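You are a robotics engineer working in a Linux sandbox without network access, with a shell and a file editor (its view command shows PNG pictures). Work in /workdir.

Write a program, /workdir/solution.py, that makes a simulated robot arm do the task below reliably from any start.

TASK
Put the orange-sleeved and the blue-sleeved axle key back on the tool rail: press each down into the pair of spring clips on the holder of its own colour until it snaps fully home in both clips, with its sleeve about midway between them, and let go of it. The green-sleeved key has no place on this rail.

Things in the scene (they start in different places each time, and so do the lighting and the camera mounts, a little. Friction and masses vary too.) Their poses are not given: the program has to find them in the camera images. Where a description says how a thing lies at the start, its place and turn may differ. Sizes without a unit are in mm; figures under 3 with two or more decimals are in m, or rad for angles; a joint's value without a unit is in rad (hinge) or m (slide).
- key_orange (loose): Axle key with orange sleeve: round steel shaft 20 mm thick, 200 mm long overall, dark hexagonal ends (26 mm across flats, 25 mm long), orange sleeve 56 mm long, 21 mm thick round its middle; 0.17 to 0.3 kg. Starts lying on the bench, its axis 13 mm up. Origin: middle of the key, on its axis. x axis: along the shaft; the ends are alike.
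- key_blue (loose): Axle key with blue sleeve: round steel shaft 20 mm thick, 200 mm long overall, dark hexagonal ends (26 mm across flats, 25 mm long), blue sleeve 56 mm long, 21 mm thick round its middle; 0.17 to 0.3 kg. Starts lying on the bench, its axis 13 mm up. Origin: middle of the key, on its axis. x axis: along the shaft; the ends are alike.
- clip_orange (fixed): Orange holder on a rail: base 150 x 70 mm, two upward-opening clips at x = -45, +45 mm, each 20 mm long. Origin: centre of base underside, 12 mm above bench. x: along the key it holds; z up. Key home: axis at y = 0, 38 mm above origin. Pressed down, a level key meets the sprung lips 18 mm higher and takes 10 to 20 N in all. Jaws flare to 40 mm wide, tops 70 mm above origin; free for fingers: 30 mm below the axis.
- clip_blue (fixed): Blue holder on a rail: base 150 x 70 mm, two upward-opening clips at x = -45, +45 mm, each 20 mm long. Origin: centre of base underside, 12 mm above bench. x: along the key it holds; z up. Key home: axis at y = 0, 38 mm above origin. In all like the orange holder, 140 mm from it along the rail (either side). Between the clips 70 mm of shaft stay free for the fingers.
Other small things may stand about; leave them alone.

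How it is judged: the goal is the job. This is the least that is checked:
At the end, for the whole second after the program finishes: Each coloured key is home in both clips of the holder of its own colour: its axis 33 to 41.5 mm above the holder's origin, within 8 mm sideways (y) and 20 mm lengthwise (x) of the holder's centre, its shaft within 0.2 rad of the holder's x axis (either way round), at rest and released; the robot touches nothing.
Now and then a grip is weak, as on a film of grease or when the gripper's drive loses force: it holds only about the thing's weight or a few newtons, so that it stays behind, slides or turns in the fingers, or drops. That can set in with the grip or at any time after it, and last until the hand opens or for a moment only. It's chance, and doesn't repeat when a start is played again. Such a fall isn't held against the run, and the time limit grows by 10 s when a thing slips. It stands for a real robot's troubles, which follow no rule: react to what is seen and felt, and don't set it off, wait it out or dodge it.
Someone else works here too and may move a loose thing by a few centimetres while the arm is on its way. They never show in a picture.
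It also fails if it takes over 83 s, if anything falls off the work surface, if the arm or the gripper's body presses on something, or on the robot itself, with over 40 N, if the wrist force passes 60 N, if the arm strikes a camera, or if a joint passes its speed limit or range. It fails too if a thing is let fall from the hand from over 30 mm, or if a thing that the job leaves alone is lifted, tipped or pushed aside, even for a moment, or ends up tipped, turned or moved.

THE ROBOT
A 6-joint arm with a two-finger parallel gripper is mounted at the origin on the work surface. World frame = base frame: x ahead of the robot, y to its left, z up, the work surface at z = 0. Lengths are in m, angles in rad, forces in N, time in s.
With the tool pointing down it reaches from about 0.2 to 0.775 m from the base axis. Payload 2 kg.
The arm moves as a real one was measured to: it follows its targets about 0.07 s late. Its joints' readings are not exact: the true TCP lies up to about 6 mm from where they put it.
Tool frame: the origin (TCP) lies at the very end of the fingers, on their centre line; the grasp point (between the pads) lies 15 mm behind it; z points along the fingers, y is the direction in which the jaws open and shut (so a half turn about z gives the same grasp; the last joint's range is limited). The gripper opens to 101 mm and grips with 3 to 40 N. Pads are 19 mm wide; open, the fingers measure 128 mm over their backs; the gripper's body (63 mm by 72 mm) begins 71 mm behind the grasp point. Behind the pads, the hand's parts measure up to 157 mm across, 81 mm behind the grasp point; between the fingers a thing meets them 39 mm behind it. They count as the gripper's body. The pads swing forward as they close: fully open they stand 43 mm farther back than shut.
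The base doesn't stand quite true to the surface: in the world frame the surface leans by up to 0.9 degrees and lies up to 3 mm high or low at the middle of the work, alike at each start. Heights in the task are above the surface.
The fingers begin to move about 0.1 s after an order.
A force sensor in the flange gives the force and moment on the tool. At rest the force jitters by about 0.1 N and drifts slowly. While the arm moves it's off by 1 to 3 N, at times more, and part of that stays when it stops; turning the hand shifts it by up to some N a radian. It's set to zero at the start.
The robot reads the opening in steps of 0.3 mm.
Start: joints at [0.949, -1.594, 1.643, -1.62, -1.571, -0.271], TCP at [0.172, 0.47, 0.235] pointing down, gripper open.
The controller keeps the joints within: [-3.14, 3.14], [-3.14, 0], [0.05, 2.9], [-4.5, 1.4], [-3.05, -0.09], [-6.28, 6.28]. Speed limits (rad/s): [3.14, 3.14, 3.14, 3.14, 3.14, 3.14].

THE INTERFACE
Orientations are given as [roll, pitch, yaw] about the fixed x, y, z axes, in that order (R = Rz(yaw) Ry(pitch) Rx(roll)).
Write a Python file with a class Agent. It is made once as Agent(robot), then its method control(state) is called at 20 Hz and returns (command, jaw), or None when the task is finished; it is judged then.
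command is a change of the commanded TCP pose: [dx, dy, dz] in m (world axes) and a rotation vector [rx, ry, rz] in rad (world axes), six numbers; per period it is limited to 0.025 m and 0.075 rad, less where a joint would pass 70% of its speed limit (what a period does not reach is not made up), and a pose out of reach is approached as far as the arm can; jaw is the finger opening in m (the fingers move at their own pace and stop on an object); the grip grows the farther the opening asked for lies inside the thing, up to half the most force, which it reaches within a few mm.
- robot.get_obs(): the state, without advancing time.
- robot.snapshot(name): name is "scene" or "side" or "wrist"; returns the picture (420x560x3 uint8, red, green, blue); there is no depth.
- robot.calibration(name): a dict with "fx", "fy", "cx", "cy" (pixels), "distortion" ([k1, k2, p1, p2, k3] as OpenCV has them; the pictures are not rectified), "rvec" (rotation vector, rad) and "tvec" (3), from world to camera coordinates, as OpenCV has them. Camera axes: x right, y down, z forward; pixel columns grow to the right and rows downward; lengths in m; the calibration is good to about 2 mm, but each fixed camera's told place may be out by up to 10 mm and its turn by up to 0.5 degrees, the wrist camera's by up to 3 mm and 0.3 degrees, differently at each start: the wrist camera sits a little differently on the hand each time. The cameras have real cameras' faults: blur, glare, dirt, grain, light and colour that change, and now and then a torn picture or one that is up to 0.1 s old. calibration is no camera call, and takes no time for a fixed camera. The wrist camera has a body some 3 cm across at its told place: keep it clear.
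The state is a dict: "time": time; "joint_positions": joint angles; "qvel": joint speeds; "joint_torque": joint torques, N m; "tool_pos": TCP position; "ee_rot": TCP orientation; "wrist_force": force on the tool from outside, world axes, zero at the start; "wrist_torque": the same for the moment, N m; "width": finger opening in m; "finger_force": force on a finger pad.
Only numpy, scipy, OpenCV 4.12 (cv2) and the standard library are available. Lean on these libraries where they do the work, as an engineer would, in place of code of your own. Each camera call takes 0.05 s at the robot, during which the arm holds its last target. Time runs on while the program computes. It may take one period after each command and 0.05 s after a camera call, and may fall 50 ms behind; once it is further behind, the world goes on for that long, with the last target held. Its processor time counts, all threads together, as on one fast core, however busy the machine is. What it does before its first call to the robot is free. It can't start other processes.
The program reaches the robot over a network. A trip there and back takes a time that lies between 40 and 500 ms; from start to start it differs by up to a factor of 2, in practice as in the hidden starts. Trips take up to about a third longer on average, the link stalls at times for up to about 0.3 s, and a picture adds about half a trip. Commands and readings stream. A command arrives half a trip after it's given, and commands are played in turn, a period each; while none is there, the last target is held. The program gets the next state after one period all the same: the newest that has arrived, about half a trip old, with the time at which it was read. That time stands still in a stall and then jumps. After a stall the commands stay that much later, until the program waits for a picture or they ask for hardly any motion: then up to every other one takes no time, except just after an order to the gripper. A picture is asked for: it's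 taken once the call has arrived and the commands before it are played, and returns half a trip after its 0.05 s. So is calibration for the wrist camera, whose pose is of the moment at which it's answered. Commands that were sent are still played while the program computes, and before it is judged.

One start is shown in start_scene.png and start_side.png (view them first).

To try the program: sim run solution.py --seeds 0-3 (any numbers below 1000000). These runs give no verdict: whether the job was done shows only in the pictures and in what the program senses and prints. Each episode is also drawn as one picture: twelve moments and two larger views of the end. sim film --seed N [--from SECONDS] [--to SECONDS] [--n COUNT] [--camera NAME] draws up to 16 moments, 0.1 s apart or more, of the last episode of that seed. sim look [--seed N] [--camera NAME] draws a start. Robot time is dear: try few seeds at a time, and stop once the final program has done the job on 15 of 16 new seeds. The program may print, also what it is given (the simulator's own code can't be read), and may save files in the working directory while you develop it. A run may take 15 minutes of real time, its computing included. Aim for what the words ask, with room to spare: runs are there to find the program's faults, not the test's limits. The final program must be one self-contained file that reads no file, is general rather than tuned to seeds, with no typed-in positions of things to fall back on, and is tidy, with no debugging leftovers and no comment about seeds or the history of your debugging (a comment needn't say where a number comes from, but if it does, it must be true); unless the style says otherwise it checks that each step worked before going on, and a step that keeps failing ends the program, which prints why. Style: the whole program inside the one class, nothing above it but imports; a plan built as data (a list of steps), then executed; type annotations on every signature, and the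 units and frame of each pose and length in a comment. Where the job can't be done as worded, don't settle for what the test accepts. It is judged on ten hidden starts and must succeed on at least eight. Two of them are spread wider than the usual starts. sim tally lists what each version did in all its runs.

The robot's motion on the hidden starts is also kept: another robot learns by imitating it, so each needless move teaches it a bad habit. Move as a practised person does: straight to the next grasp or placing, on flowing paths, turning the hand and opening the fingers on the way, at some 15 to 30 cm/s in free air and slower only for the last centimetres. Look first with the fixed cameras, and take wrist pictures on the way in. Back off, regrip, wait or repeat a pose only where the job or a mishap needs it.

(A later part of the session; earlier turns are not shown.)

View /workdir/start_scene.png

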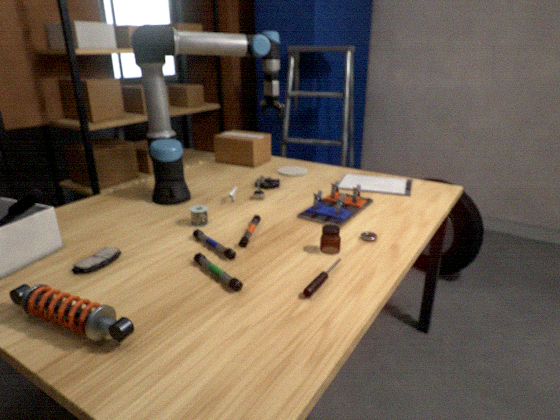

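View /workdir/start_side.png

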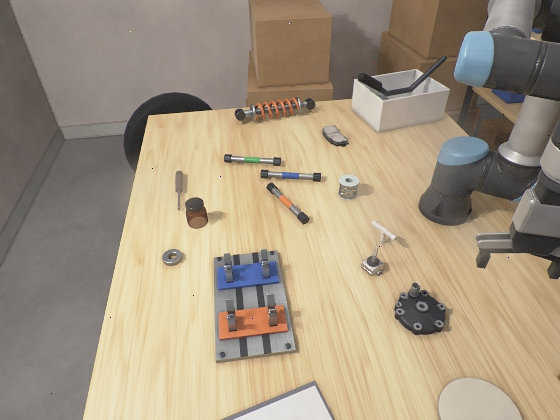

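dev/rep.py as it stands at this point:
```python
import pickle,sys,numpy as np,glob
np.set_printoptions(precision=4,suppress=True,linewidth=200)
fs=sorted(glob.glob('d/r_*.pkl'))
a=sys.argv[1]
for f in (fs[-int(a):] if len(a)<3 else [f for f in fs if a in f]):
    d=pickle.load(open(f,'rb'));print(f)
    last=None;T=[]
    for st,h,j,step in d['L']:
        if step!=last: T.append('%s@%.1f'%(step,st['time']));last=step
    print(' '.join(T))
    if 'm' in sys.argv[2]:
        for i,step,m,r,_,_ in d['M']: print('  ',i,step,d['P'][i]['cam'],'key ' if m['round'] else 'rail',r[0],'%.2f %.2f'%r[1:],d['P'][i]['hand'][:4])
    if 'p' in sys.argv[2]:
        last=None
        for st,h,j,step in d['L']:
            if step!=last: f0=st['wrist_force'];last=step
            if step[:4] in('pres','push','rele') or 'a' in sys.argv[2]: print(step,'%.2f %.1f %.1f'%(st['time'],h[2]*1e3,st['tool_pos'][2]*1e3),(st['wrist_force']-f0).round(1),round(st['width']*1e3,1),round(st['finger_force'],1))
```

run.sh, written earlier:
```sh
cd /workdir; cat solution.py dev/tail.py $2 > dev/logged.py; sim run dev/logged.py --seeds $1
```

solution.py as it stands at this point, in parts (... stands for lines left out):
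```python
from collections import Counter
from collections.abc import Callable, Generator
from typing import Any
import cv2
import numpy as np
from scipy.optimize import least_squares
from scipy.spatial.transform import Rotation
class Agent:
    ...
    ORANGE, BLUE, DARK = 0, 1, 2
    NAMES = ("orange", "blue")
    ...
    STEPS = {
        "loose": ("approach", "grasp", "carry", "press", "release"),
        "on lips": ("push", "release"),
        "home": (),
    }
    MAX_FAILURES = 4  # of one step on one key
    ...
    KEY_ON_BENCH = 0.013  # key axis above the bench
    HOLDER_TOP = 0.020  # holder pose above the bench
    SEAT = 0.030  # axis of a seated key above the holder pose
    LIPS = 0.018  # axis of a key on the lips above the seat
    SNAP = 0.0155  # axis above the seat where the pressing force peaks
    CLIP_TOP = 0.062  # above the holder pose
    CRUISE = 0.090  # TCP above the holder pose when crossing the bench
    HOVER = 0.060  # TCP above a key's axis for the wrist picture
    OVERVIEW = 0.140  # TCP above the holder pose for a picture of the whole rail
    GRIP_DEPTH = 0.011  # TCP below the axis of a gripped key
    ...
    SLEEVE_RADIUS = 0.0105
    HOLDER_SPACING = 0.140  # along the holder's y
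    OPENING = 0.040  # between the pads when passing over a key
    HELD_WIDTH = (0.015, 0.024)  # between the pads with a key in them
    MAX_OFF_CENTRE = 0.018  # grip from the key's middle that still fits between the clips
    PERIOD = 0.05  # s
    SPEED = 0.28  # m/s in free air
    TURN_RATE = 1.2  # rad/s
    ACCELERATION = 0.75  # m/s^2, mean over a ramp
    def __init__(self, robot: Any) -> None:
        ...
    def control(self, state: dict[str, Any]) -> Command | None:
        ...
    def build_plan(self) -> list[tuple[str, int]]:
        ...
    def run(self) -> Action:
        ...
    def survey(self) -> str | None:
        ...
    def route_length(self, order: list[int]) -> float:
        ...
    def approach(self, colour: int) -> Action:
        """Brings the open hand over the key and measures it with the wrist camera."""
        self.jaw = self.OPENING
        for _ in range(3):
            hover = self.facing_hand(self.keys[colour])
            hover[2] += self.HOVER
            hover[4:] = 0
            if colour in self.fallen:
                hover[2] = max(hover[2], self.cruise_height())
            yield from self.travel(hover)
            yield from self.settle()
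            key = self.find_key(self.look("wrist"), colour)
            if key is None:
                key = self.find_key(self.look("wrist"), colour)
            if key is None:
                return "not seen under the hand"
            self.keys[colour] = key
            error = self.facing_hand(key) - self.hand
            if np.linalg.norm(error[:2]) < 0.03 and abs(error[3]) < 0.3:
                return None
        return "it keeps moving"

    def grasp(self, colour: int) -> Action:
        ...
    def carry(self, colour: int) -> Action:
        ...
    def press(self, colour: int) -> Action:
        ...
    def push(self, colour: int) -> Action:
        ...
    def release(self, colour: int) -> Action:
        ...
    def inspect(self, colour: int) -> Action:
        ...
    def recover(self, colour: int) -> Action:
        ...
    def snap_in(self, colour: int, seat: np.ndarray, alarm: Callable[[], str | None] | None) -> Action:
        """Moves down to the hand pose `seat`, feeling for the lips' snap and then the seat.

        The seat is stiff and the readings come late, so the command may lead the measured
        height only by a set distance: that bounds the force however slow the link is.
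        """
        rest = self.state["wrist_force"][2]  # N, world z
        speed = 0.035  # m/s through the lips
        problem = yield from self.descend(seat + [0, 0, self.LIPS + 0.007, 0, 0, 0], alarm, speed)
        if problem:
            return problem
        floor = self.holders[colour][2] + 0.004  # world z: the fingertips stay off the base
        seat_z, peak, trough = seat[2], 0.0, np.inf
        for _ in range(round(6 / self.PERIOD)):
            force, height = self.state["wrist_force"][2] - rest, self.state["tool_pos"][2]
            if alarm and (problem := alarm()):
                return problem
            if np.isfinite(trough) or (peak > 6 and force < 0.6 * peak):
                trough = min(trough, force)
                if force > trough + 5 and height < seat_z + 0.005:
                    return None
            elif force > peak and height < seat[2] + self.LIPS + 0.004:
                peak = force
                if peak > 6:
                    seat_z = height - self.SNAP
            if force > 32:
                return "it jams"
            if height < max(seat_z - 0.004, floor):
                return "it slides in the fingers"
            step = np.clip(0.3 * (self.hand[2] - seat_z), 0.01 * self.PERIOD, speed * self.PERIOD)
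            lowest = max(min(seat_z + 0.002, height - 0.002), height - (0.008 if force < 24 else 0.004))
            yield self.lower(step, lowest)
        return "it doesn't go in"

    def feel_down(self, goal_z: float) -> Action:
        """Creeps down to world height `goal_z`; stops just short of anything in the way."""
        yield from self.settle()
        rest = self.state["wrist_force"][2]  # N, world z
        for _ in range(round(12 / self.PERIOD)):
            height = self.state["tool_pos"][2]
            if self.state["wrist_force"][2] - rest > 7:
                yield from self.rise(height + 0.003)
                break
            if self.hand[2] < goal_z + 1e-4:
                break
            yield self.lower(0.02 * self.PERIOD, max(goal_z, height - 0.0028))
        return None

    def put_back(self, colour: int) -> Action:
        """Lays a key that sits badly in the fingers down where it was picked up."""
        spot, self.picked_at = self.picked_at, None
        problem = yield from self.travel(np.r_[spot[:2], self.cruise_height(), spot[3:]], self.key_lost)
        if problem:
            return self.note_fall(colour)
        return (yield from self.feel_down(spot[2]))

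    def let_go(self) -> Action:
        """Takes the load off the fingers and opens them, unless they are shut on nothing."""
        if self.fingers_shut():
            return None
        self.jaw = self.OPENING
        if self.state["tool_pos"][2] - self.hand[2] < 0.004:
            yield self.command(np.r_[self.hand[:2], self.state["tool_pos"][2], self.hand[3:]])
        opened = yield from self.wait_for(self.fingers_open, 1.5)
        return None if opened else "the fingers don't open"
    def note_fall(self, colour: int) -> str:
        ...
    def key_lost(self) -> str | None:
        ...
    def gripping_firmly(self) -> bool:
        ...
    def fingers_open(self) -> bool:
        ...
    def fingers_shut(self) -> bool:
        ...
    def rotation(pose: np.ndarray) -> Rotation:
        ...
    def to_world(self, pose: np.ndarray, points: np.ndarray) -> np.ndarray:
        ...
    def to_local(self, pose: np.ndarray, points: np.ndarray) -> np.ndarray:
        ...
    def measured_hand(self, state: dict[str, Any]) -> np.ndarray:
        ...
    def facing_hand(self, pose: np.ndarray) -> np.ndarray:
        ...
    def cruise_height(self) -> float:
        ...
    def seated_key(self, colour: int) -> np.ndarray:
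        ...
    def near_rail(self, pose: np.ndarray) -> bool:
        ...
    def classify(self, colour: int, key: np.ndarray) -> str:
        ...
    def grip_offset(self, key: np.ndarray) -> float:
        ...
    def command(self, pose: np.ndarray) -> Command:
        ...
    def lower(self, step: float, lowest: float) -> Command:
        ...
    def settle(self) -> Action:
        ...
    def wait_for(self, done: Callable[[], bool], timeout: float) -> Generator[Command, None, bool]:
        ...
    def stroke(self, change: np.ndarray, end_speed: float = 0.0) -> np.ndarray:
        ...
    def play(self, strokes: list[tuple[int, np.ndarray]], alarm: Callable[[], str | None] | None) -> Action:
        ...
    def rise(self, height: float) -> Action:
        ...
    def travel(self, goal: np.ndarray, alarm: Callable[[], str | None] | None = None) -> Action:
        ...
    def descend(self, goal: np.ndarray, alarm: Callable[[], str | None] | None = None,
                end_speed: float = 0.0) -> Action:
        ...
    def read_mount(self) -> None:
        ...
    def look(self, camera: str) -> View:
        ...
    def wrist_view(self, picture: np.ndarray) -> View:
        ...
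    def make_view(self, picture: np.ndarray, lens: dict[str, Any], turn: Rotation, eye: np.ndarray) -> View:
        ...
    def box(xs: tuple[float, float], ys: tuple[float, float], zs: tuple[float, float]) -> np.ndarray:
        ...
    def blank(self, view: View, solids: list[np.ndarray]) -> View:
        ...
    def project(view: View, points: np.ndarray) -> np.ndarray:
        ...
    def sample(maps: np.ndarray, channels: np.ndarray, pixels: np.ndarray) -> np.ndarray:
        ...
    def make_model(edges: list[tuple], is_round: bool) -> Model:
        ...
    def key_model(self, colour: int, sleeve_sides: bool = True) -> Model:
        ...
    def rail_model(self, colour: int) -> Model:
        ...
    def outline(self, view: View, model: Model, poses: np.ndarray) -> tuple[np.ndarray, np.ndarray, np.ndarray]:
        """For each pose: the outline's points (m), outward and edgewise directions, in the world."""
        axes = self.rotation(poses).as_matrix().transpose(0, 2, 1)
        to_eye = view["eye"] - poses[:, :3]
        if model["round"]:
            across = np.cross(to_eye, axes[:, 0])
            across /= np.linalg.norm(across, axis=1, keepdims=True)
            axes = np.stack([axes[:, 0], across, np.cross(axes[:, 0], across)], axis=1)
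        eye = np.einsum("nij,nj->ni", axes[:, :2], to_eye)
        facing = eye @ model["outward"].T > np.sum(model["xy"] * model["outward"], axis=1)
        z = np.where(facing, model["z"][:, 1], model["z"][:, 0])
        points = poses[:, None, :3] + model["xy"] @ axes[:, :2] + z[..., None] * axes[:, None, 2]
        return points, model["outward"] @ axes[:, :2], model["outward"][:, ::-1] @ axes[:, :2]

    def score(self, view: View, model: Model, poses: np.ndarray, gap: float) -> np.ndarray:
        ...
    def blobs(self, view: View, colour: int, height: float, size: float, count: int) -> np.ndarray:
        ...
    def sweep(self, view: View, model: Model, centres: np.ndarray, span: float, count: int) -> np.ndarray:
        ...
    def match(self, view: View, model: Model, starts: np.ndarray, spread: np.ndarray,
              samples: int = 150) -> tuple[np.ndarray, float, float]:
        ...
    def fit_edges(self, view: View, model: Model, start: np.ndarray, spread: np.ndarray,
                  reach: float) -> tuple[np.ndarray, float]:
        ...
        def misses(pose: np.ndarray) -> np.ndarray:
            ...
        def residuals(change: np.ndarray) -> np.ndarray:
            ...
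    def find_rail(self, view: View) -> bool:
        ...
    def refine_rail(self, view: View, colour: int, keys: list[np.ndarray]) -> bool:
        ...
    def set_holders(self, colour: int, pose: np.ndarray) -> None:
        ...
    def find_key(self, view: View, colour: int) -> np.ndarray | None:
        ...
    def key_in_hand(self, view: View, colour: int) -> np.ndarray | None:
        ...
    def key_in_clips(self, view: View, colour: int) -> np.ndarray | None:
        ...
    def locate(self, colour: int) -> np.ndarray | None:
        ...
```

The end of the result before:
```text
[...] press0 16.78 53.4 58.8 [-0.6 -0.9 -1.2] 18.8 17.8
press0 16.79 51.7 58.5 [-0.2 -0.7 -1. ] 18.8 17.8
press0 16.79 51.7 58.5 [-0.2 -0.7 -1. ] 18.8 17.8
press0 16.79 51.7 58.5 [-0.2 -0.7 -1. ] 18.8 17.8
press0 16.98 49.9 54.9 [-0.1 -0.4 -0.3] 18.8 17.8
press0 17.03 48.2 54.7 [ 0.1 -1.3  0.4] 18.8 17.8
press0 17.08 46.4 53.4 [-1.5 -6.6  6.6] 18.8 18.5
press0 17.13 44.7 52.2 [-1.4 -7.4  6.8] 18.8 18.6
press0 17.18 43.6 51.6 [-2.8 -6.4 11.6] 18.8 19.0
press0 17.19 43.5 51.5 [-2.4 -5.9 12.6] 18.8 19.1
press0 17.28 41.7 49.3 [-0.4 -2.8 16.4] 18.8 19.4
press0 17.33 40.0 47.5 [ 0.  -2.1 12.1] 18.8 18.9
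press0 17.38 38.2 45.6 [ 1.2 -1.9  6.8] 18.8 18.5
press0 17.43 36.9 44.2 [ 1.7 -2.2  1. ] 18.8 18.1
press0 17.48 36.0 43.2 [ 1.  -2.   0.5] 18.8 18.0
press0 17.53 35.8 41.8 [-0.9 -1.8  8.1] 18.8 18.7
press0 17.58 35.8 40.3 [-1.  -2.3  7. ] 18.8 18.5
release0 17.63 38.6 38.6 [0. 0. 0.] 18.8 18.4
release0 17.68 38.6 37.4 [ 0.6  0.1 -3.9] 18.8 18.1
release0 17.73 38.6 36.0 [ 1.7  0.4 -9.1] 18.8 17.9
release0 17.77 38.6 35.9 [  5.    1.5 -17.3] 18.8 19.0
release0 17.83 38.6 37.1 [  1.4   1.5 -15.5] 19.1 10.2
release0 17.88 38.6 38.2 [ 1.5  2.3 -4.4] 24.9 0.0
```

```bash
cd /workdir; python3 - <<'E'
s=open('solution.py').read()
a=s.index("        rest = self.state[\"wrist_force\"][2]  # N, world z\n        speed = 0.035")
b=s.index("    def feel_down")
s=s[:a]+'''        rest = self.state["wrist_force"][2]  # N, world z
        speed = 0.03  # m/s through the lips
        problem = yield from self.descend(seat + [0, 0, self.LIPS + 0.006, 0, 0, 0], alarm, speed)
        if problem:
            return problem
        seat_z, height = seat[2], np.inf  # m, world z
        peak, trough, snapped = 0.0, np.inf, False  # N
        for _ in range(round(6 / self.PERIOD)):
            if alarm and (problem := alarm()):
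                return problem
            stopped = self.fresh and height - self.state["tool_pos"][2] < 0.0003
            force, height = self.state["wrist_force"][2] - rest, self.state["tool_pos"][2]
            snapped = snapped or (peak > 6 and force < 0.6 * peak)
            if snapped:
                trough = min(trough, force)
                if stopped and force > trough + 5 and height < seat_z + 0.004:
                    return None
            elif force > max(peak, 6) and 0.007 < height - seat[2] < self.LIPS + 0.008:
                peak, seat_z = force, height - self.SNAP
            if force > 32:
                return "it jams"
            if height < (seat_z - 0.004 if peak else seat_z + 0.004):
                return "no seat felt" if snapped else "no snap felt"
            step = np.clip(0.4 * (self.hand[2] - seat_z), 0.01 * self.PERIOD, speed * self.PERIOD)
            lowest = max(min(seat_z + 0.001, height - 0.002), height - (0.0065 if force < 24 else 0.004))
            yield self.lower(step, lowest)
        return "it doesn't go in"

'''+s[b:]
s=s.replace('''            axes = np.stack([axes[:, 0], across, np.cross(axes[:, 0], across)], axis=1)
''','''            axes = np.stack([axes[:, 0], across, np.cross(axes[:, 0], across)], axis=1)
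            # An end that rests on a flat looks widest from straight above, and every 60 degrees.
            roll = (np.arcsin(across[:, 2]) + np.pi / 6) % (np.pi / 3) - np.pi / 6
            xy[:, model["channel"] == self.DARK, 1] *= np.cos(roll)[:, None]
''')
s=s.replace('''        to_eye = view["eye"] - poses[:, :3]
''','''        to_eye = view["eye"] - poses[:, :3]
        xy = np.tile(model["xy"], (len(poses), 1, 1))
''').replace('''poses[:, None, :3] + model["xy"] @ axes''','''poses[:, None, :3] + xy @ axes''')
s=s.replace("np.linalg.norm(error[:2]) < 0.03 ","np.linalg.norm(error[:2]) < 0.04 ")
open('solution.py','w').write(s)
E
python3 dev/off.py | grep -A7 -E "^(end w)" | grep -v "^--"; bash dev/run.sh 5-10; python3 dev/rep.py 6 m | grep -v side;python3 dev/rep.py 1 p
```

```text
end wrist [0.6296 0.1796 0.16   0.1968]
    match [ 0.6025  0.3169  0.0157  3.3362 -0.0001 -0.0018] 0.41 0.83 0.018
    match [ 0.6035  0.3162  0.0487  3.3325  0.005  -0.0018] 0.35 0.93 0.027
   seat (array([-0.0009,  0.0009,  0.0031]), 'home')
    match [ 0.6295  0.1795  0.0154  3.3365 -0.0001 -0.0018] 0.45 0.83 0.018
    match [ 0.6312  0.1796  0.0467  3.3391  0.0046 -0.0018] 0.58 1.0 0.026
   seat (array([-0.0016,  0.0002,  0.0013]), 'home')
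end side [0.6296 0.1796 0.16   0.1968]
end wrist [ 0.506   0.2151  0.16   -0.1774]
    match [ 0.5307  0.3528  0.0147  2.9667 -0.0004  0.0001] 0.46 0.95 0.018
    match [ 0.5307  0.3521  0.049   2.9653 -0.005   0.0001] 0.43 1.0 0.026
   seat (array([-0.0001,  0.0007,  0.0043]), 'home')
    match [ 0.5064  0.215   0.0147  2.9665 -0.0004  0.0001] 0.45 0.95 0.018
    match [ 0.5069  0.2147  0.0457  2.9663 -0.0001  0.0001] 0.6 1.0 0.026
   seat (array([-0.0005,  0.0001,  0.001 ]), 'home')
end side [ 0.506   0.215   0.16   -0.1774]
seed 5: ran (22.2 s, 0.47 s of it while the program computed)
  peaks (forces smoothed over 0.04 s; joint_speed as a share of its limit): {'wrist_N': 27.04, 'joint_speed': 0.28}
  printed:
    Both keys are home.
    /workdir/d/r_1799218429431.pkl
seed 6: ran (19.75 s, 0.31 s of it while the program computed)
  peaks (forces smoothed over 0.04 s; joint_speed as a share of its limit): {'wrist_N': 33.62, 'joint_speed': 0.34}
  printed:
    Both keys are home.
    /workdir/d/r_1799218423919.pkl
seed 7: ran (19.73 s, 0.46 s of it while the program computed)
  peaks (forces smoothed over 0.04 s; joint_speed as a share of its limit): {'wrist_N': 15.71, 'joint_speed': 0.52}
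  printed:
    Both keys are home.
    /workdir/d/r_1799218425171.pkl
seed 8: ran (20.02 s, 0.47 s of it while the program computed)
  peaks (forces smoothed over 0.04 s; joint_speed as a share of its limit): {'wrist_N': 20.06, 'joint_speed': 0.51}; upsets: ['key_orange was moved 16 mm at 2.3 s']
  printed:
    Both keys are home.
    /workdir/d/r_1799218422361.pkl
seed 9: ran (22.6 s, 0.33 s of it while the program computed)
  peaks (forces smoothed over 0.04 s; joint_speed as a share of its limit): {'wrist_N': 15.22, 'joint_speed': 0.36}; upsets: ['key_orange was moved 22 mm at 3.0 s']
  printed:
    Both keys are home.
    /workdir/d/r_1799218454313.pkl
seed 10: ran (20.73 s, 0.3 s of it while the program computed)
  peaks (forces smoothed over 0.04 s; joint_speed as a share of its limit): {'wrist_N': 15.43, 'joint_speed': 0.34}
  printed:
    Both keys are home.
    /workdir/d/r_1799218454568.pkl
seed 5 drawn, picture: /workdir/pics/film_31_5.png
seed 6 drawn, picture: /workdir/pics/film_31_6.png
seed 7 drawn, picture: /workdir/pics/film_31_7.png
seed 8 drawn, picture: /workdir/pics/film_31_8.png
seed 9 drawn, picture: /workdir/pics/film_31_9.png
seed 10 drawn, picture: /workdir/pics/film_31_10.png
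6 run
d/r_1799218422361.pkl
approach0@0.0 grasp0@3.0 carry0@4.4 press0@6.1 release0@7.9 approach1@8.2 grasp1@10.8 carry1@12.2 press1@15.3 release1@17.1 inspect1@17.4 inspect0@18.2
   1 approach0 wrist key  [0.5771 0.0561 0.0082 0.9808 0.0037 0.    ] 0.55 1.00 [0.5667 0.0318 0.073  0.9633]
   2 grasp0 wrist key  [ 0.578   0.0561  0.008   0.9838 -0.0063 -0.    ] 0.40 1.00 [ 0.5771  0.0561 -0.0028  0.9808]
   3 carry0 wrist key  [ 0.4305  0.1955  0.1206  0.1148 -0.0096 -0.    ] 0.43 1.00 [0.4301 0.195  0.11   0.1159]
   3 carry0 wrist rail [ 0.4319  0.2046  0.0144  0.1328 -0.0001  0.0036] 0.58 0.92 [0.4301 0.195  0.11   0.1159]
   4 approach1 wrist key  [ 0.4673 -0.2549  0.0039  0.3311  0.0005 -0.    ] 0.66 1.00 [ 0.4647 -0.2667  0.073   0.3054]
   5 grasp1 wrist key  [ 0.4679 -0.255   0.0041  0.3308 -0.0032 -0.    ] 0.39 1.00 [ 0.4673 -0.2549 -0.0071  0.3311]
   6 carry1 wrist key  [ 0.4136  0.344   0.1156  0.1289 -0.0119  0.    ] 0.43 1.00 [0.4134 0.3433 0.1049 0.1328]
   6 carry1 wrist rail [ 0.4163  0.3426  0.0149  0.1323 -0.0001  0.0036] 0.43 1.00 [0.4134 0.3433 0.1049 0.1328]
   7 inspect1 wrist rail [ 0.4155  0.3422  0.0149  0.1314 -0.0001  0.0036] 0.52 0.93 [0.4161 0.3419 0.1549 0.1362]
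   7 inspect1 wrist key  [ 0.4155  0.3422  0.0462  0.1292 -0.0143  0.0036] 0.66 1.00 [0.4161 0.3419 0.1549 0.1362]
   8 inspect0 wrist rail [ 0.4339  0.2037  0.0144  0.1311 -0.0001  0.0036] 0.51 0.90 [0.4161 0.3419 0.1549 0.1362]
   8 inspect0 wrist key  [0.4341 0.2041 0.0458 0.131  0.0049 0.0036] 0.48 1.00 [0.4161 0.3419 0.1549 0.1362]
d/r_1799218423919.pkl
approach0@0.0 grasp0@3.6 carry0@4.9 press0@7.0 release0@9.1 approach1@9.4 grasp1@11.2 carry1@12.6 press1@14.6 release1@16.6 inspect1@16.9 inspect0@17.9
   1 approach0 wrist key  [ 0.4649 -0.2363  0.0057  0.4517  0.0001 -0.    ] 0.49 1.00 [ 0.4661 -0.2228  0.073   0.4151]
   2 grasp0 wrist key  [ 0.4649 -0.2367  0.0058  0.4527 -0.0097 -0.    ] 0.40 1.00 [ 0.4649 -0.2363 -0.0053  0.4517]
   3 carry0 wrist key  [ 0.4332  0.0731  0.1205 -0.0535 -0.0066 -0.    ] 0.41 1.00 [ 0.4337  0.0744  0.11   -0.054 ]
   3 carry0 wrist rail [ 0.4303  0.0636  0.0169  6.2515 -0.0006 -0.0042] 0.49 0.94 [ 0.4337  0.0744  0.11   -0.054 ]
   4 approach1 wrist key  [ 0.7426 -0.0357  0.0075  2.5489 -0.0019  0.    ] 0.25 0.59 [ 0.6849  0.011   0.073  -0.5853]
   5 approach1 wrist key  [ 0.6821  0.0048  0.0094  2.5798 -0.0024 -0.    ] 0.54 1.00 [ 0.6849  0.011   0.073  -0.5853]
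   6 grasp1 wrist key  [ 0.6822  0.0046  0.0103 -0.5615  0.0113  0.    ] 0.40 1.00 [ 0.6821  0.0048 -0.0016 -0.5618]
   7 carry1 wrist key  [ 0.4351  0.2024  0.1185 -0.0336 -0.0029  0.    ] 0.41 1.00 [ 0.4347  0.2036  0.1069 -0.0317]
   7 carry1 wrist rail [ 0.4374  0.2021  0.0164  6.2542 -0.0006 -0.0042] 0.42 1.00 [ 0.4347  0.2036  0.1069 -0.0317]
   8 inspect1 wrist rail [ 0.4369  0.2021  0.0164  6.2536 -0.0006 -0.0042] 0.51 0.95 [ 0.437   0.2033  0.1564 -0.027 ]
   8 inspect1 wrist key  [ 0.4362  0.2021  0.0465  6.2539  0.0149 -0.0042] 0.52 0.97 [ 0.437   0.2033  0.1564 -0.027 ]
   9 inspect0 wrist rail [ 0.4331  0.0622  0.0169  6.2538 -0.0006 -0.0042] 0.51 0.95 [ 0.437   0.2033  0.1564 -0.027 ]
   9 inspect0 wrist key  [ 0.4331  0.0625  0.0457  6.2532 -0.0051 -0.0042] 0.66 1.00 [ 0.437   0.2033  0.1564 -0.027 ]
d/r_1799218425171.pkl
approach1@0.0 grasp1@2.9 carry1@4.2 press1@6.2 release1@8.2 approach0@8.6 grasp0@10.6 carry0@12.1 press0@14.7 release0@16.6 inspect0@17.0 inspect1@17.9
   1 approach1 wrist key  [ 0.4232 -0.0202  0.006   1.8585 -0.0035  0.    ] 0.65 1.00 [ 0.4295 -0.0097  0.073   1.8426]
   2 grasp1 wrist key  [ 0.4231 -0.0197  0.0061  1.8614 -0.0057  0.    ] 0.41 1.00 [ 0.4232 -0.0202 -0.005   1.8585]
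   3 carry1 wrist key  [ 0.6021  0.0795  0.1209  3.0346 -0.009  -0.    ] 0.42 1.00 [0.6027 0.0799 0.11   3.0355]
   3 carry1 wrist rail [0.5993 0.0729 0.016  3.0535 0.0007 0.0004] 0.55 0.88 [0.6027 0.0799 0.11   3.0355]
   4 approach0 wrist key  [ 0.5165 -0.2331  0.005   1.325  -0.0109  0.    ] 0.63 1.00 [ 0.5231 -0.2205  0.073   4.4484]
   5 grasp0 wrist key  [ 0.5162 -0.233   0.0049  4.4642  0.0323  0.    ] 0.39 1.00 [ 0.5165 -0.2331 -0.006   4.4666]
   6 carry0 wrist key  [0.6118 0.2121 0.1163 3.0544 0.0205 0.    ] 0.43 1.00 [0.6117 0.2124 0.106  3.0535]
   6 carry0 wrist rail [0.615  0.2108 0.016  3.05   0.0007 0.0004] 0.46 1.00 [0.6117 0.2124 0.106  3.0535]
   7 inspect0 wrist rail [0.6144 0.2108 0.016  3.0518 0.0007 0.0004] 0.52 0.95 [0.6148 0.2111 0.156  3.0491]
   7 inspect0 wrist key  [0.6149 0.2104 0.0469 3.0476 0.0181 0.0004] 0.60 1.00 [0.6148 0.2111 0.156  3.0491]
   8 inspect1 wrist rail [0.6017 0.0714 0.016  3.0509 0.0007 0.0004] 0.52 0.95 [0.6148 0.2111 0.156  3.0491]
   8 inspect1 wrist key  [ 0.6023  0.0717  0.047   3.0449 -0.0032  0.0004] 0.66 1.00 [0.6148 0.2111 0.156  3.0491]
d/r_1799218429431.pkl
approach0@0.0 grasp0@3.6 carry0@4.8 press0@7.1 release0@9.1 approach1@9.5 grasp1@12.4 carry1@13.7 press1@17.4 release1@19.2 inspect1@19.5 inspect0@20.4
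   1 approach0 wrist key  [ 0.5353 -0.1246 -0.0001  1.6675  0.0052 -0.    ] 0.68 1.00 [ 0.538  -0.1128  0.073   1.6499]
   2 grasp0 wrist key  [ 0.5351 -0.1234  0.0021  1.6688  0.0051 -0.    ] 0.43 0.95 [ 0.5353 -0.1246 -0.0111  1.6675]
   3 carry0 wrist key  [ 0.5124  0.2408  0.1224  3.0589 -0.0016 -0.    ] 0.45 1.00 [0.5149 0.2394 0.11   3.0584]
   3 carry0 wrist rail [ 0.512   0.2364  0.0148  6.2114  0.0001 -0.0012] 0.58 0.91 [0.5149 0.2394 0.11   3.0584]
   4 approach1 wrist key  [ 0.5251 -0.3721  0.0005 -0.0543 -0.0075  0.    ] 0.64 1.00 [ 0.5308 -0.3561  0.073   3.0469]
   5 grasp1 wrist key  [ 0.5247 -0.3721  0.0007  3.0866  0.0129  0.    ] 0.42 1.00 [ 0.5251 -0.3721 -0.0105  3.0872]
   6 carry1 wrist key  [ 0.5215  0.3772  0.1154  3.0673 -0.0039  0.    ] 0.45 1.00 [0.522  0.3761 0.1048 3.0698]
   6 carry1 wrist rail [ 0.5246  0.3755  0.0146  6.2055  0.0001 -0.0012] 0.51 0.96 [0.522  0.3761 0.1048 3.0698]
   7 inspect1 wrist rail [ 0.5238  0.3753  0.0146  6.2096  0.0001 -0.0012] 0.56 0.98 [0.5251 0.3743 0.1546 3.0665]
   7 inspect1 wrist key  [ 0.5239  0.3751  0.0445  6.2118 -0.0114 -0.0012] 0.67 0.97 [0.5251 0.3743 0.1546 3.0665]
   8 inspect0 wrist rail [ 0.5137  0.2358  0.0148  6.2082  0.0001 -0.0012] 0.53 0.95 [0.5251 0.3743 0.1546 3.0665]
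   8 inspect0 wrist key  [ 0.5143  0.236   0.0446  6.2095 -0.0007 -0.0012] 0.71 1.00 [0.5251 0.3743 0.1546 3.0665]
d/r_1799218454313.pkl
approach0@0.0 grasp0@4.5 carry0@5.6 press0@7.6 release0@9.5 approach1@9.8 grasp1@13.3 carry1@14.4 press1@17.7 release1@19.6 inspect1@19.9 inspect0@20.8
   1 approach0 wrist key  [ 0.6306 -0.1798  0.0057  2.6169 -0.0059  0.    ] 0.46 0.88 [ 0.6541 -0.1377  0.073   2.5918]
   2 approach0 wrist key  [ 0.6296 -0.1788  0.0056  2.6155  0.0016  0.    ] 0.64 1.00 [ 0.6306 -0.1798  0.0657  2.6169]
   3 grasp0 wrist key  [ 0.63   -0.179   0.0062  2.6153 -0.0011 -0.    ] 0.41 1.00 [ 0.6296 -0.1788 -0.0054  2.6155]
   4 carry0 wrist key  [ 0.6429  0.102   0.1214  3.256  -0.0064 -0.    ] 0.43 1.00 [0.643  0.1002 0.11   3.2554]
   4 carry0 wrist rail [ 0.6379  0.0812  0.0171  0.1266 -0.0008 -0.0043] 0.47 0.89 [0.643  0.1002 0.11   3.2554]
   5 approach1 wrist key  [ 0.4733 -0.4246  0.0019  0.7117 -0.0047  0.    ] 0.50 1.00 [ 0.4877 -0.3803  0.073   3.8497]
   6 approach1 wrist key  [ 0.4724 -0.4241  0.0023  0.7129 -0.005  -0.    ] 0.60 1.00 [ 0.4733 -0.4246  0.0619  3.8533]
   7 grasp1 wrist key  [ 0.4727 -0.4242  0.002   3.8558  0.0081  0.    ] 0.40 1.00 [ 0.4724 -0.4241 -0.0087  3.8545]
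   8 carry1 wrist key  [0.6202 0.2217 0.1174 3.2694 0.0052 0.    ] 0.43 1.00 [0.6203 0.2201 0.1071 3.2682]
   8 carry1 wrist rail [ 0.6222  0.2197  0.0165  0.1258 -0.0008 -0.0043] 0.49 0.96 [0.6203 0.2201 0.1071 3.2682]
   9 inspect1 wrist rail [ 0.6221  0.2196  0.0165  0.1248 -0.0008 -0.0043] 0.50 0.95 [0.6223 0.2181 0.1565 3.2661]
   9 inspect1 wrist key  [ 0.6216  0.2194  0.0467  0.1267  0.0016 -0.0043] 0.64 1.00 [0.6223 0.2181 0.1565 3.2661]
   10 inspect0 wrist rail [ 0.6398  0.0807  0.0171  0.126  -0.0008 -0.0043] 0.51 0.95 [0.6223 0.2181 0.1565 3.2661]
   10 inspect0 wrist key  [ 0.6398  0.0809  0.0469  0.1208  0.0071 -0.0043] 0.66 1.00 [0.6223 0.2181 0.1565 3.2661]
d/r_1799218454568.pkl
approach1@0.0 grasp1@3.5 carry1@5.0 press1@6.8 release1@8.9 approach0@9.2 grasp0@11.5 carry0@12.8 press0@15.8 release0@17.7 inspect0@18.0 inspect1@19.0
   1 approach1 wrist key  [ 0.5571 -0.1941  0.0026  2.1742  0.0002  0.    ] 0.60 1.00 [ 0.5589 -0.1655  0.073   2.1534]
   2 grasp1 wrist key  [ 0.5573 -0.1946  0.0014  2.1738  0.0045 -0.    ] 0.42 1.00 [ 0.5571 -0.1941 -0.0084  2.1742]
   3 carry1 wrist key  [ 0.5964  0.0403  0.1213  3.005  -0.0085  0.    ] 0.43 1.00 [0.5975 0.0416 0.11   3.0045]
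   3 carry1 wrist rail [0.5988 0.022  0.0135 3.0208 0.0006 0.0007] 0.50 0.91 [0.5975 0.0416 0.11   3.0045]
   4 approach0 wrist key  [ 0.5459 -0.4111  0.0008  2.7118 -0.0004 -0.    ] 0.61 0.97 [ 0.5477 -0.3765  0.073   2.6873]
   5 grasp0 wrist key  [ 0.5456 -0.4106  0.0008  2.7147  0.0137  0.    ] 0.40 1.00 [ 0.5459 -0.4111 -0.0102  2.7118]
   6 carry0 wrist key  [ 0.6147  0.1596  0.1138  3.0211 -0.0136 -0.    ] 0.45 1.00 [0.6156 0.161  0.1035 3.0208]
   6 carry0 wrist rail [0.6182 0.1596 0.0134 3.0201 0.0006 0.0007] 0.44 1.00 [0.6156 0.161  0.1035 3.0208]
   7 inspect0 wrist rail [0.6181 0.1593 0.0134 3.0168 0.0006 0.0007] 0.50 0.93 [0.6191 0.1609 0.1534 3.0199]
   7 inspect0 wrist key  [0.6181 0.1591 0.0439 3.0202 0.022  0.0007] 0.66 0.91 [0.6191 0.1609 0.1534 3.0199]
   8 inspect1 wrist rail [0.6009 0.0204 0.0135 3.0182 0.0006 0.0007] 0.52 0.95 [0.6191 0.1609 0.1534 3.0199]
   8 inspect1 wrist key  [ 0.6014  0.0205  0.044   3.015  -0.0051  0.0007] 0.63 1.00 [0.6191 0.1609 0.1534 3.0199]
d/r_1799218454568.pkl
approach1@0.0 grasp1@3.5 carry1@5.0 press1@6.8 release1@8.9 approach0@9.2 grasp0@11.5 carry0@12.8 press0@15.8 release0@17.7 inspect0@18.0 inspect1@19.0
press1 6.85 110.0 109.8 [0. 0. 0.] 18.8 17.7
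press1 7.14 109.8 109.8 [ 0.3 -1.  -0.5] 18.8 17.7
press1 7.18 108.2 109.8 [ 0.3 -0.5 -0.3] 18.8 17.7
press1 7.24 104.2 109.8 [ 0.   0.2 -0.3] 18.8 17.7
press1 7.28 97.7 109.7 [-0.4 -0.2  0.6] 18.8 17.7
press1 7.33 89.3 108.9 [-0.   0.6  1.7] 18.8 17.7
press1 7.38 80.4 106.2 [-0.1  0.5  1.3] 18.8 17.7
press1 7.44 72.0 100.0 [-0.  -0.4  1.1] 18.8 17.7
press1 7.48 65.1 94.0 [ 0.9 -1.4 -0.5] 18.8 17.7
press1 7.54 60.4 85.0 [-0.4 -1.5  0.7] 18.8 17.7
press1 7.59 57.7 76.6 [-0.2  0.4  0. ] 18.8 17.7
press1 7.63 56.2 70.0 [ 0.5 -0.8 -0.5] 18.8 17.7
press1 7.69 56.2 62.8 [ 1.1 -1.3 -0.7] 18.8 17.7
press1 7.74 54.7 59.0 [ 0.8 -1.2 -0.3] 18.8 17.7
press1 7.78 53.2 57.0 [ 0.7 -0.4 -0.5] 18.8 17.7
press1 7.83 51.7 55.9 [ 0.3 -0.5 -0.7] 18.8 17.7
press1 7.89 50.2 55.1 [-0.2 -0.7  0. ] 18.8 17.7
press1 7.92 48.7 54.3 [ 0.  -0.9  0.5] 18.8 17.7
press1 7.99 47.2 52.3 [ 0.2 -1.1  0.5] 18.8 17.7
press1 8.03 45.7 51.4 [ 0.1 -0.9  0. ] 18.8 17.7
press1 8.09 44.2 49.5 [-1.4 -3.6  7.3] 18.8 18.5
press1 8.14 42.7 48.6 [-1.7 -0.5 15. ] 18.8 19.2
press1 8.19 41.2 47.6 [-1.  -0.6 17.8] 18.8 19.4
press1 8.23 40.1 46.6 [-0.5 -0.9 16.4] 18.8 19.2
press1 8.29 38.6 44.8 [ 1.9 -1.2 11.9] 18.8 18.8
press1 8.34 37.1 43.0 [ 2.5 -1.4  6.6] 18.8 18.4
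press1 8.39 35.6 41.2 [ 0.5 -0.6  1.7] 18.8 18.0
press1 8.44 34.2 39.8 [-0.7 -0.7 12.9] 18.8 19.1
press1 8.49 33.4 38.7 [-0.6 -0.8 12.4] 18.8 19.0
press1 8.54 33.1 37.3 [-1.4 -1.  10.5] 18.8 18.8
press1 8.59 33.1 35.8 [-0.7 -1.   8.7] 18.8 18.6
press1 8.64 32.6 34.4 [-0.6 -1.   3.8] 18.8 18.1
press1 8.68 32.1 33.5 [ 0.  -1.1 -0.9] 18.8 17.7
press1 8.73 31.6 33.0 [ 0.8 -1.  -2. ] 18.8 18.0
press1 8.78 31.1 32.6 [-0.1 -1.2 -2.8] 18.8 18.0
press1 8.84 30.6 32.0 [-0.5 -1.3 -3.6] 18.8 18.1
press1 8.89 30.1 31.4 [-1.6 -1.   0.8] 18.8 18.7
release1 8.94 31.2 31.2 [0. 0. 0.] 18.8 19.4
release1 8.99 31.2 31.1 [-1.5  0.3  5.1] 18.8 19.9
release1 9.03 31.2 31.1 [-1.8  0.2  8.6] 18.8 20.3
release1 9.09 31.2 31.3 [ 3.7 -1.  -5.2] 18.8 18.9
release1 9.14 31.2 31.3 [ 6.2 -0.5 -7.1] 22.0 0.0
release1 9.18 31.2 31.3 [ 6.2 -1.  -7.2] 27.1 0.0
press0 15.83 103.3 103.2 [0. 0. 0.] 18.8 17.7
press0 16.05 101.5 103.3 [-1.  -1.3  0.2] 18.8 17.7
press0 16.12 97.2 103.3 [-1.4 -1.2  0.2] 18.8 17.7
press0 16.17 90.4 103.1 [-1.9 -1.4  0.4] 18.8 17.7
press0 16.22 82.0 102.3 [-0. -1.  2.] 18.8 17.8
press0 16.27 73.6 99.3 [-0.7 -0.8  2.3] 18.8 17.8
press0 16.32 66.5 94.0 [-0.4 -0.1  1.9] 18.8 17.8
press0 16.36 61.5 87.9 [-1.1 -0.5  1.8] 18.8 17.8
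press0 16.38 58.6 85.2 [-0.7 -0.3  1.7] 18.8 17.8
press0 16.47 57.1 70.5 [-0.4  0.1 -0.9] 18.8 17.7
press0 16.51 57.1 65.9 [-1.1  0.2  0.2] 18.8 17.7
press0 16.57 55.6 61.1 [-0.5 -0.2  0.3] 18.8 17.7
press0 16.60 54.1 59.0 [-0.7 -0.4  0.2] 18.8 17.7
press0 16.66 52.6 57.0 [-0.8 -0.8  0.2] 18.8 17.7
press0 16.70 51.1 56.5 [-1.  -0.1  1.5] 18.8 17.7
press0 16.77 49.6 55.2 [-1.4 -0.1  1.9] 18.8 17.7
press0 16.81 48.1 54.0 [-0.9  0.   1.8] 18.8 17.7
press0 16.86 46.6 52.4 [-1.  -0.4  1.9] 18.8 17.7
press0 16.92 45.1 51.3 [-2.5 -0.4 15.5] 18.8 19.1
press0 16.97 43.9 50.4 [-2.2 -1.2 18.3] 18.8 19.4
press0 17.01 43.1 49.6 [-1.6 -0.8 18.3] 18.8 19.4
press0 17.07 41.6 47.9 [-1.   0.1 13.6] 18.8 19.0
press0 17.11 40.1 46.4 [-0.6 -0.6 10.9] 18.8 18.8
press0 17.17 38.6 44.7 [-1.4 -0.4  8. ] 18.8 18.4
press0 17.22 37.1 43.3 [-0.9  0.1  5.8] 18.8 18.2
press0 17.27 36.2 41.7 [-0.9  0.3  3.3] 18.8 18.0
press0 17.32 35.9 39.9 [-0.6 -0.1 -0.4] 18.8 17.7
press0 17.36 35.9 38.5 [-0.9  0.1 -2. ] 18.8 18.0
press0 17.42 35.4 36.6 [-0.3 -0.5 -4.5] 18.8 18.3
press0 17.47 34.9 35.5 [-0.  -0.4 -6.5] 18.8 18.4
press0 17.52 34.4 35.1 [-0.3  0.2 -7.1] 18.8 18.5
press0 17.57 33.9 34.8 [-0.6  0.5 -7. ] 18.8 18.5
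press0 17.62 33.4 34.4 [-0.7  0.  -7.4] 18.8 18.5
press0 17.66 32.9 34.0 [-3.1 -0.1 -0.3] 18.8 19.2
release0 17.72 33.9 33.9 [0. 0. 0.] 18.8 19.8
release0 17.77 33.9 33.8 [-0.7  0.1  4. ] 18.8 20.2
release0 17.82 33.9 33.7 [-1.5  0.   8.4] 18.8 20.7
release0 17.86 33.9 33.8 [0.  0.3 3.9] 18.8 20.3
release0 17.92 33.9 33.8 [ 5.4  0.1 -6.1] 20.1 0.6
release0 17.96 33.9 33.9 [ 5.5 -0.4 -3.2] 24.9 0.0
```

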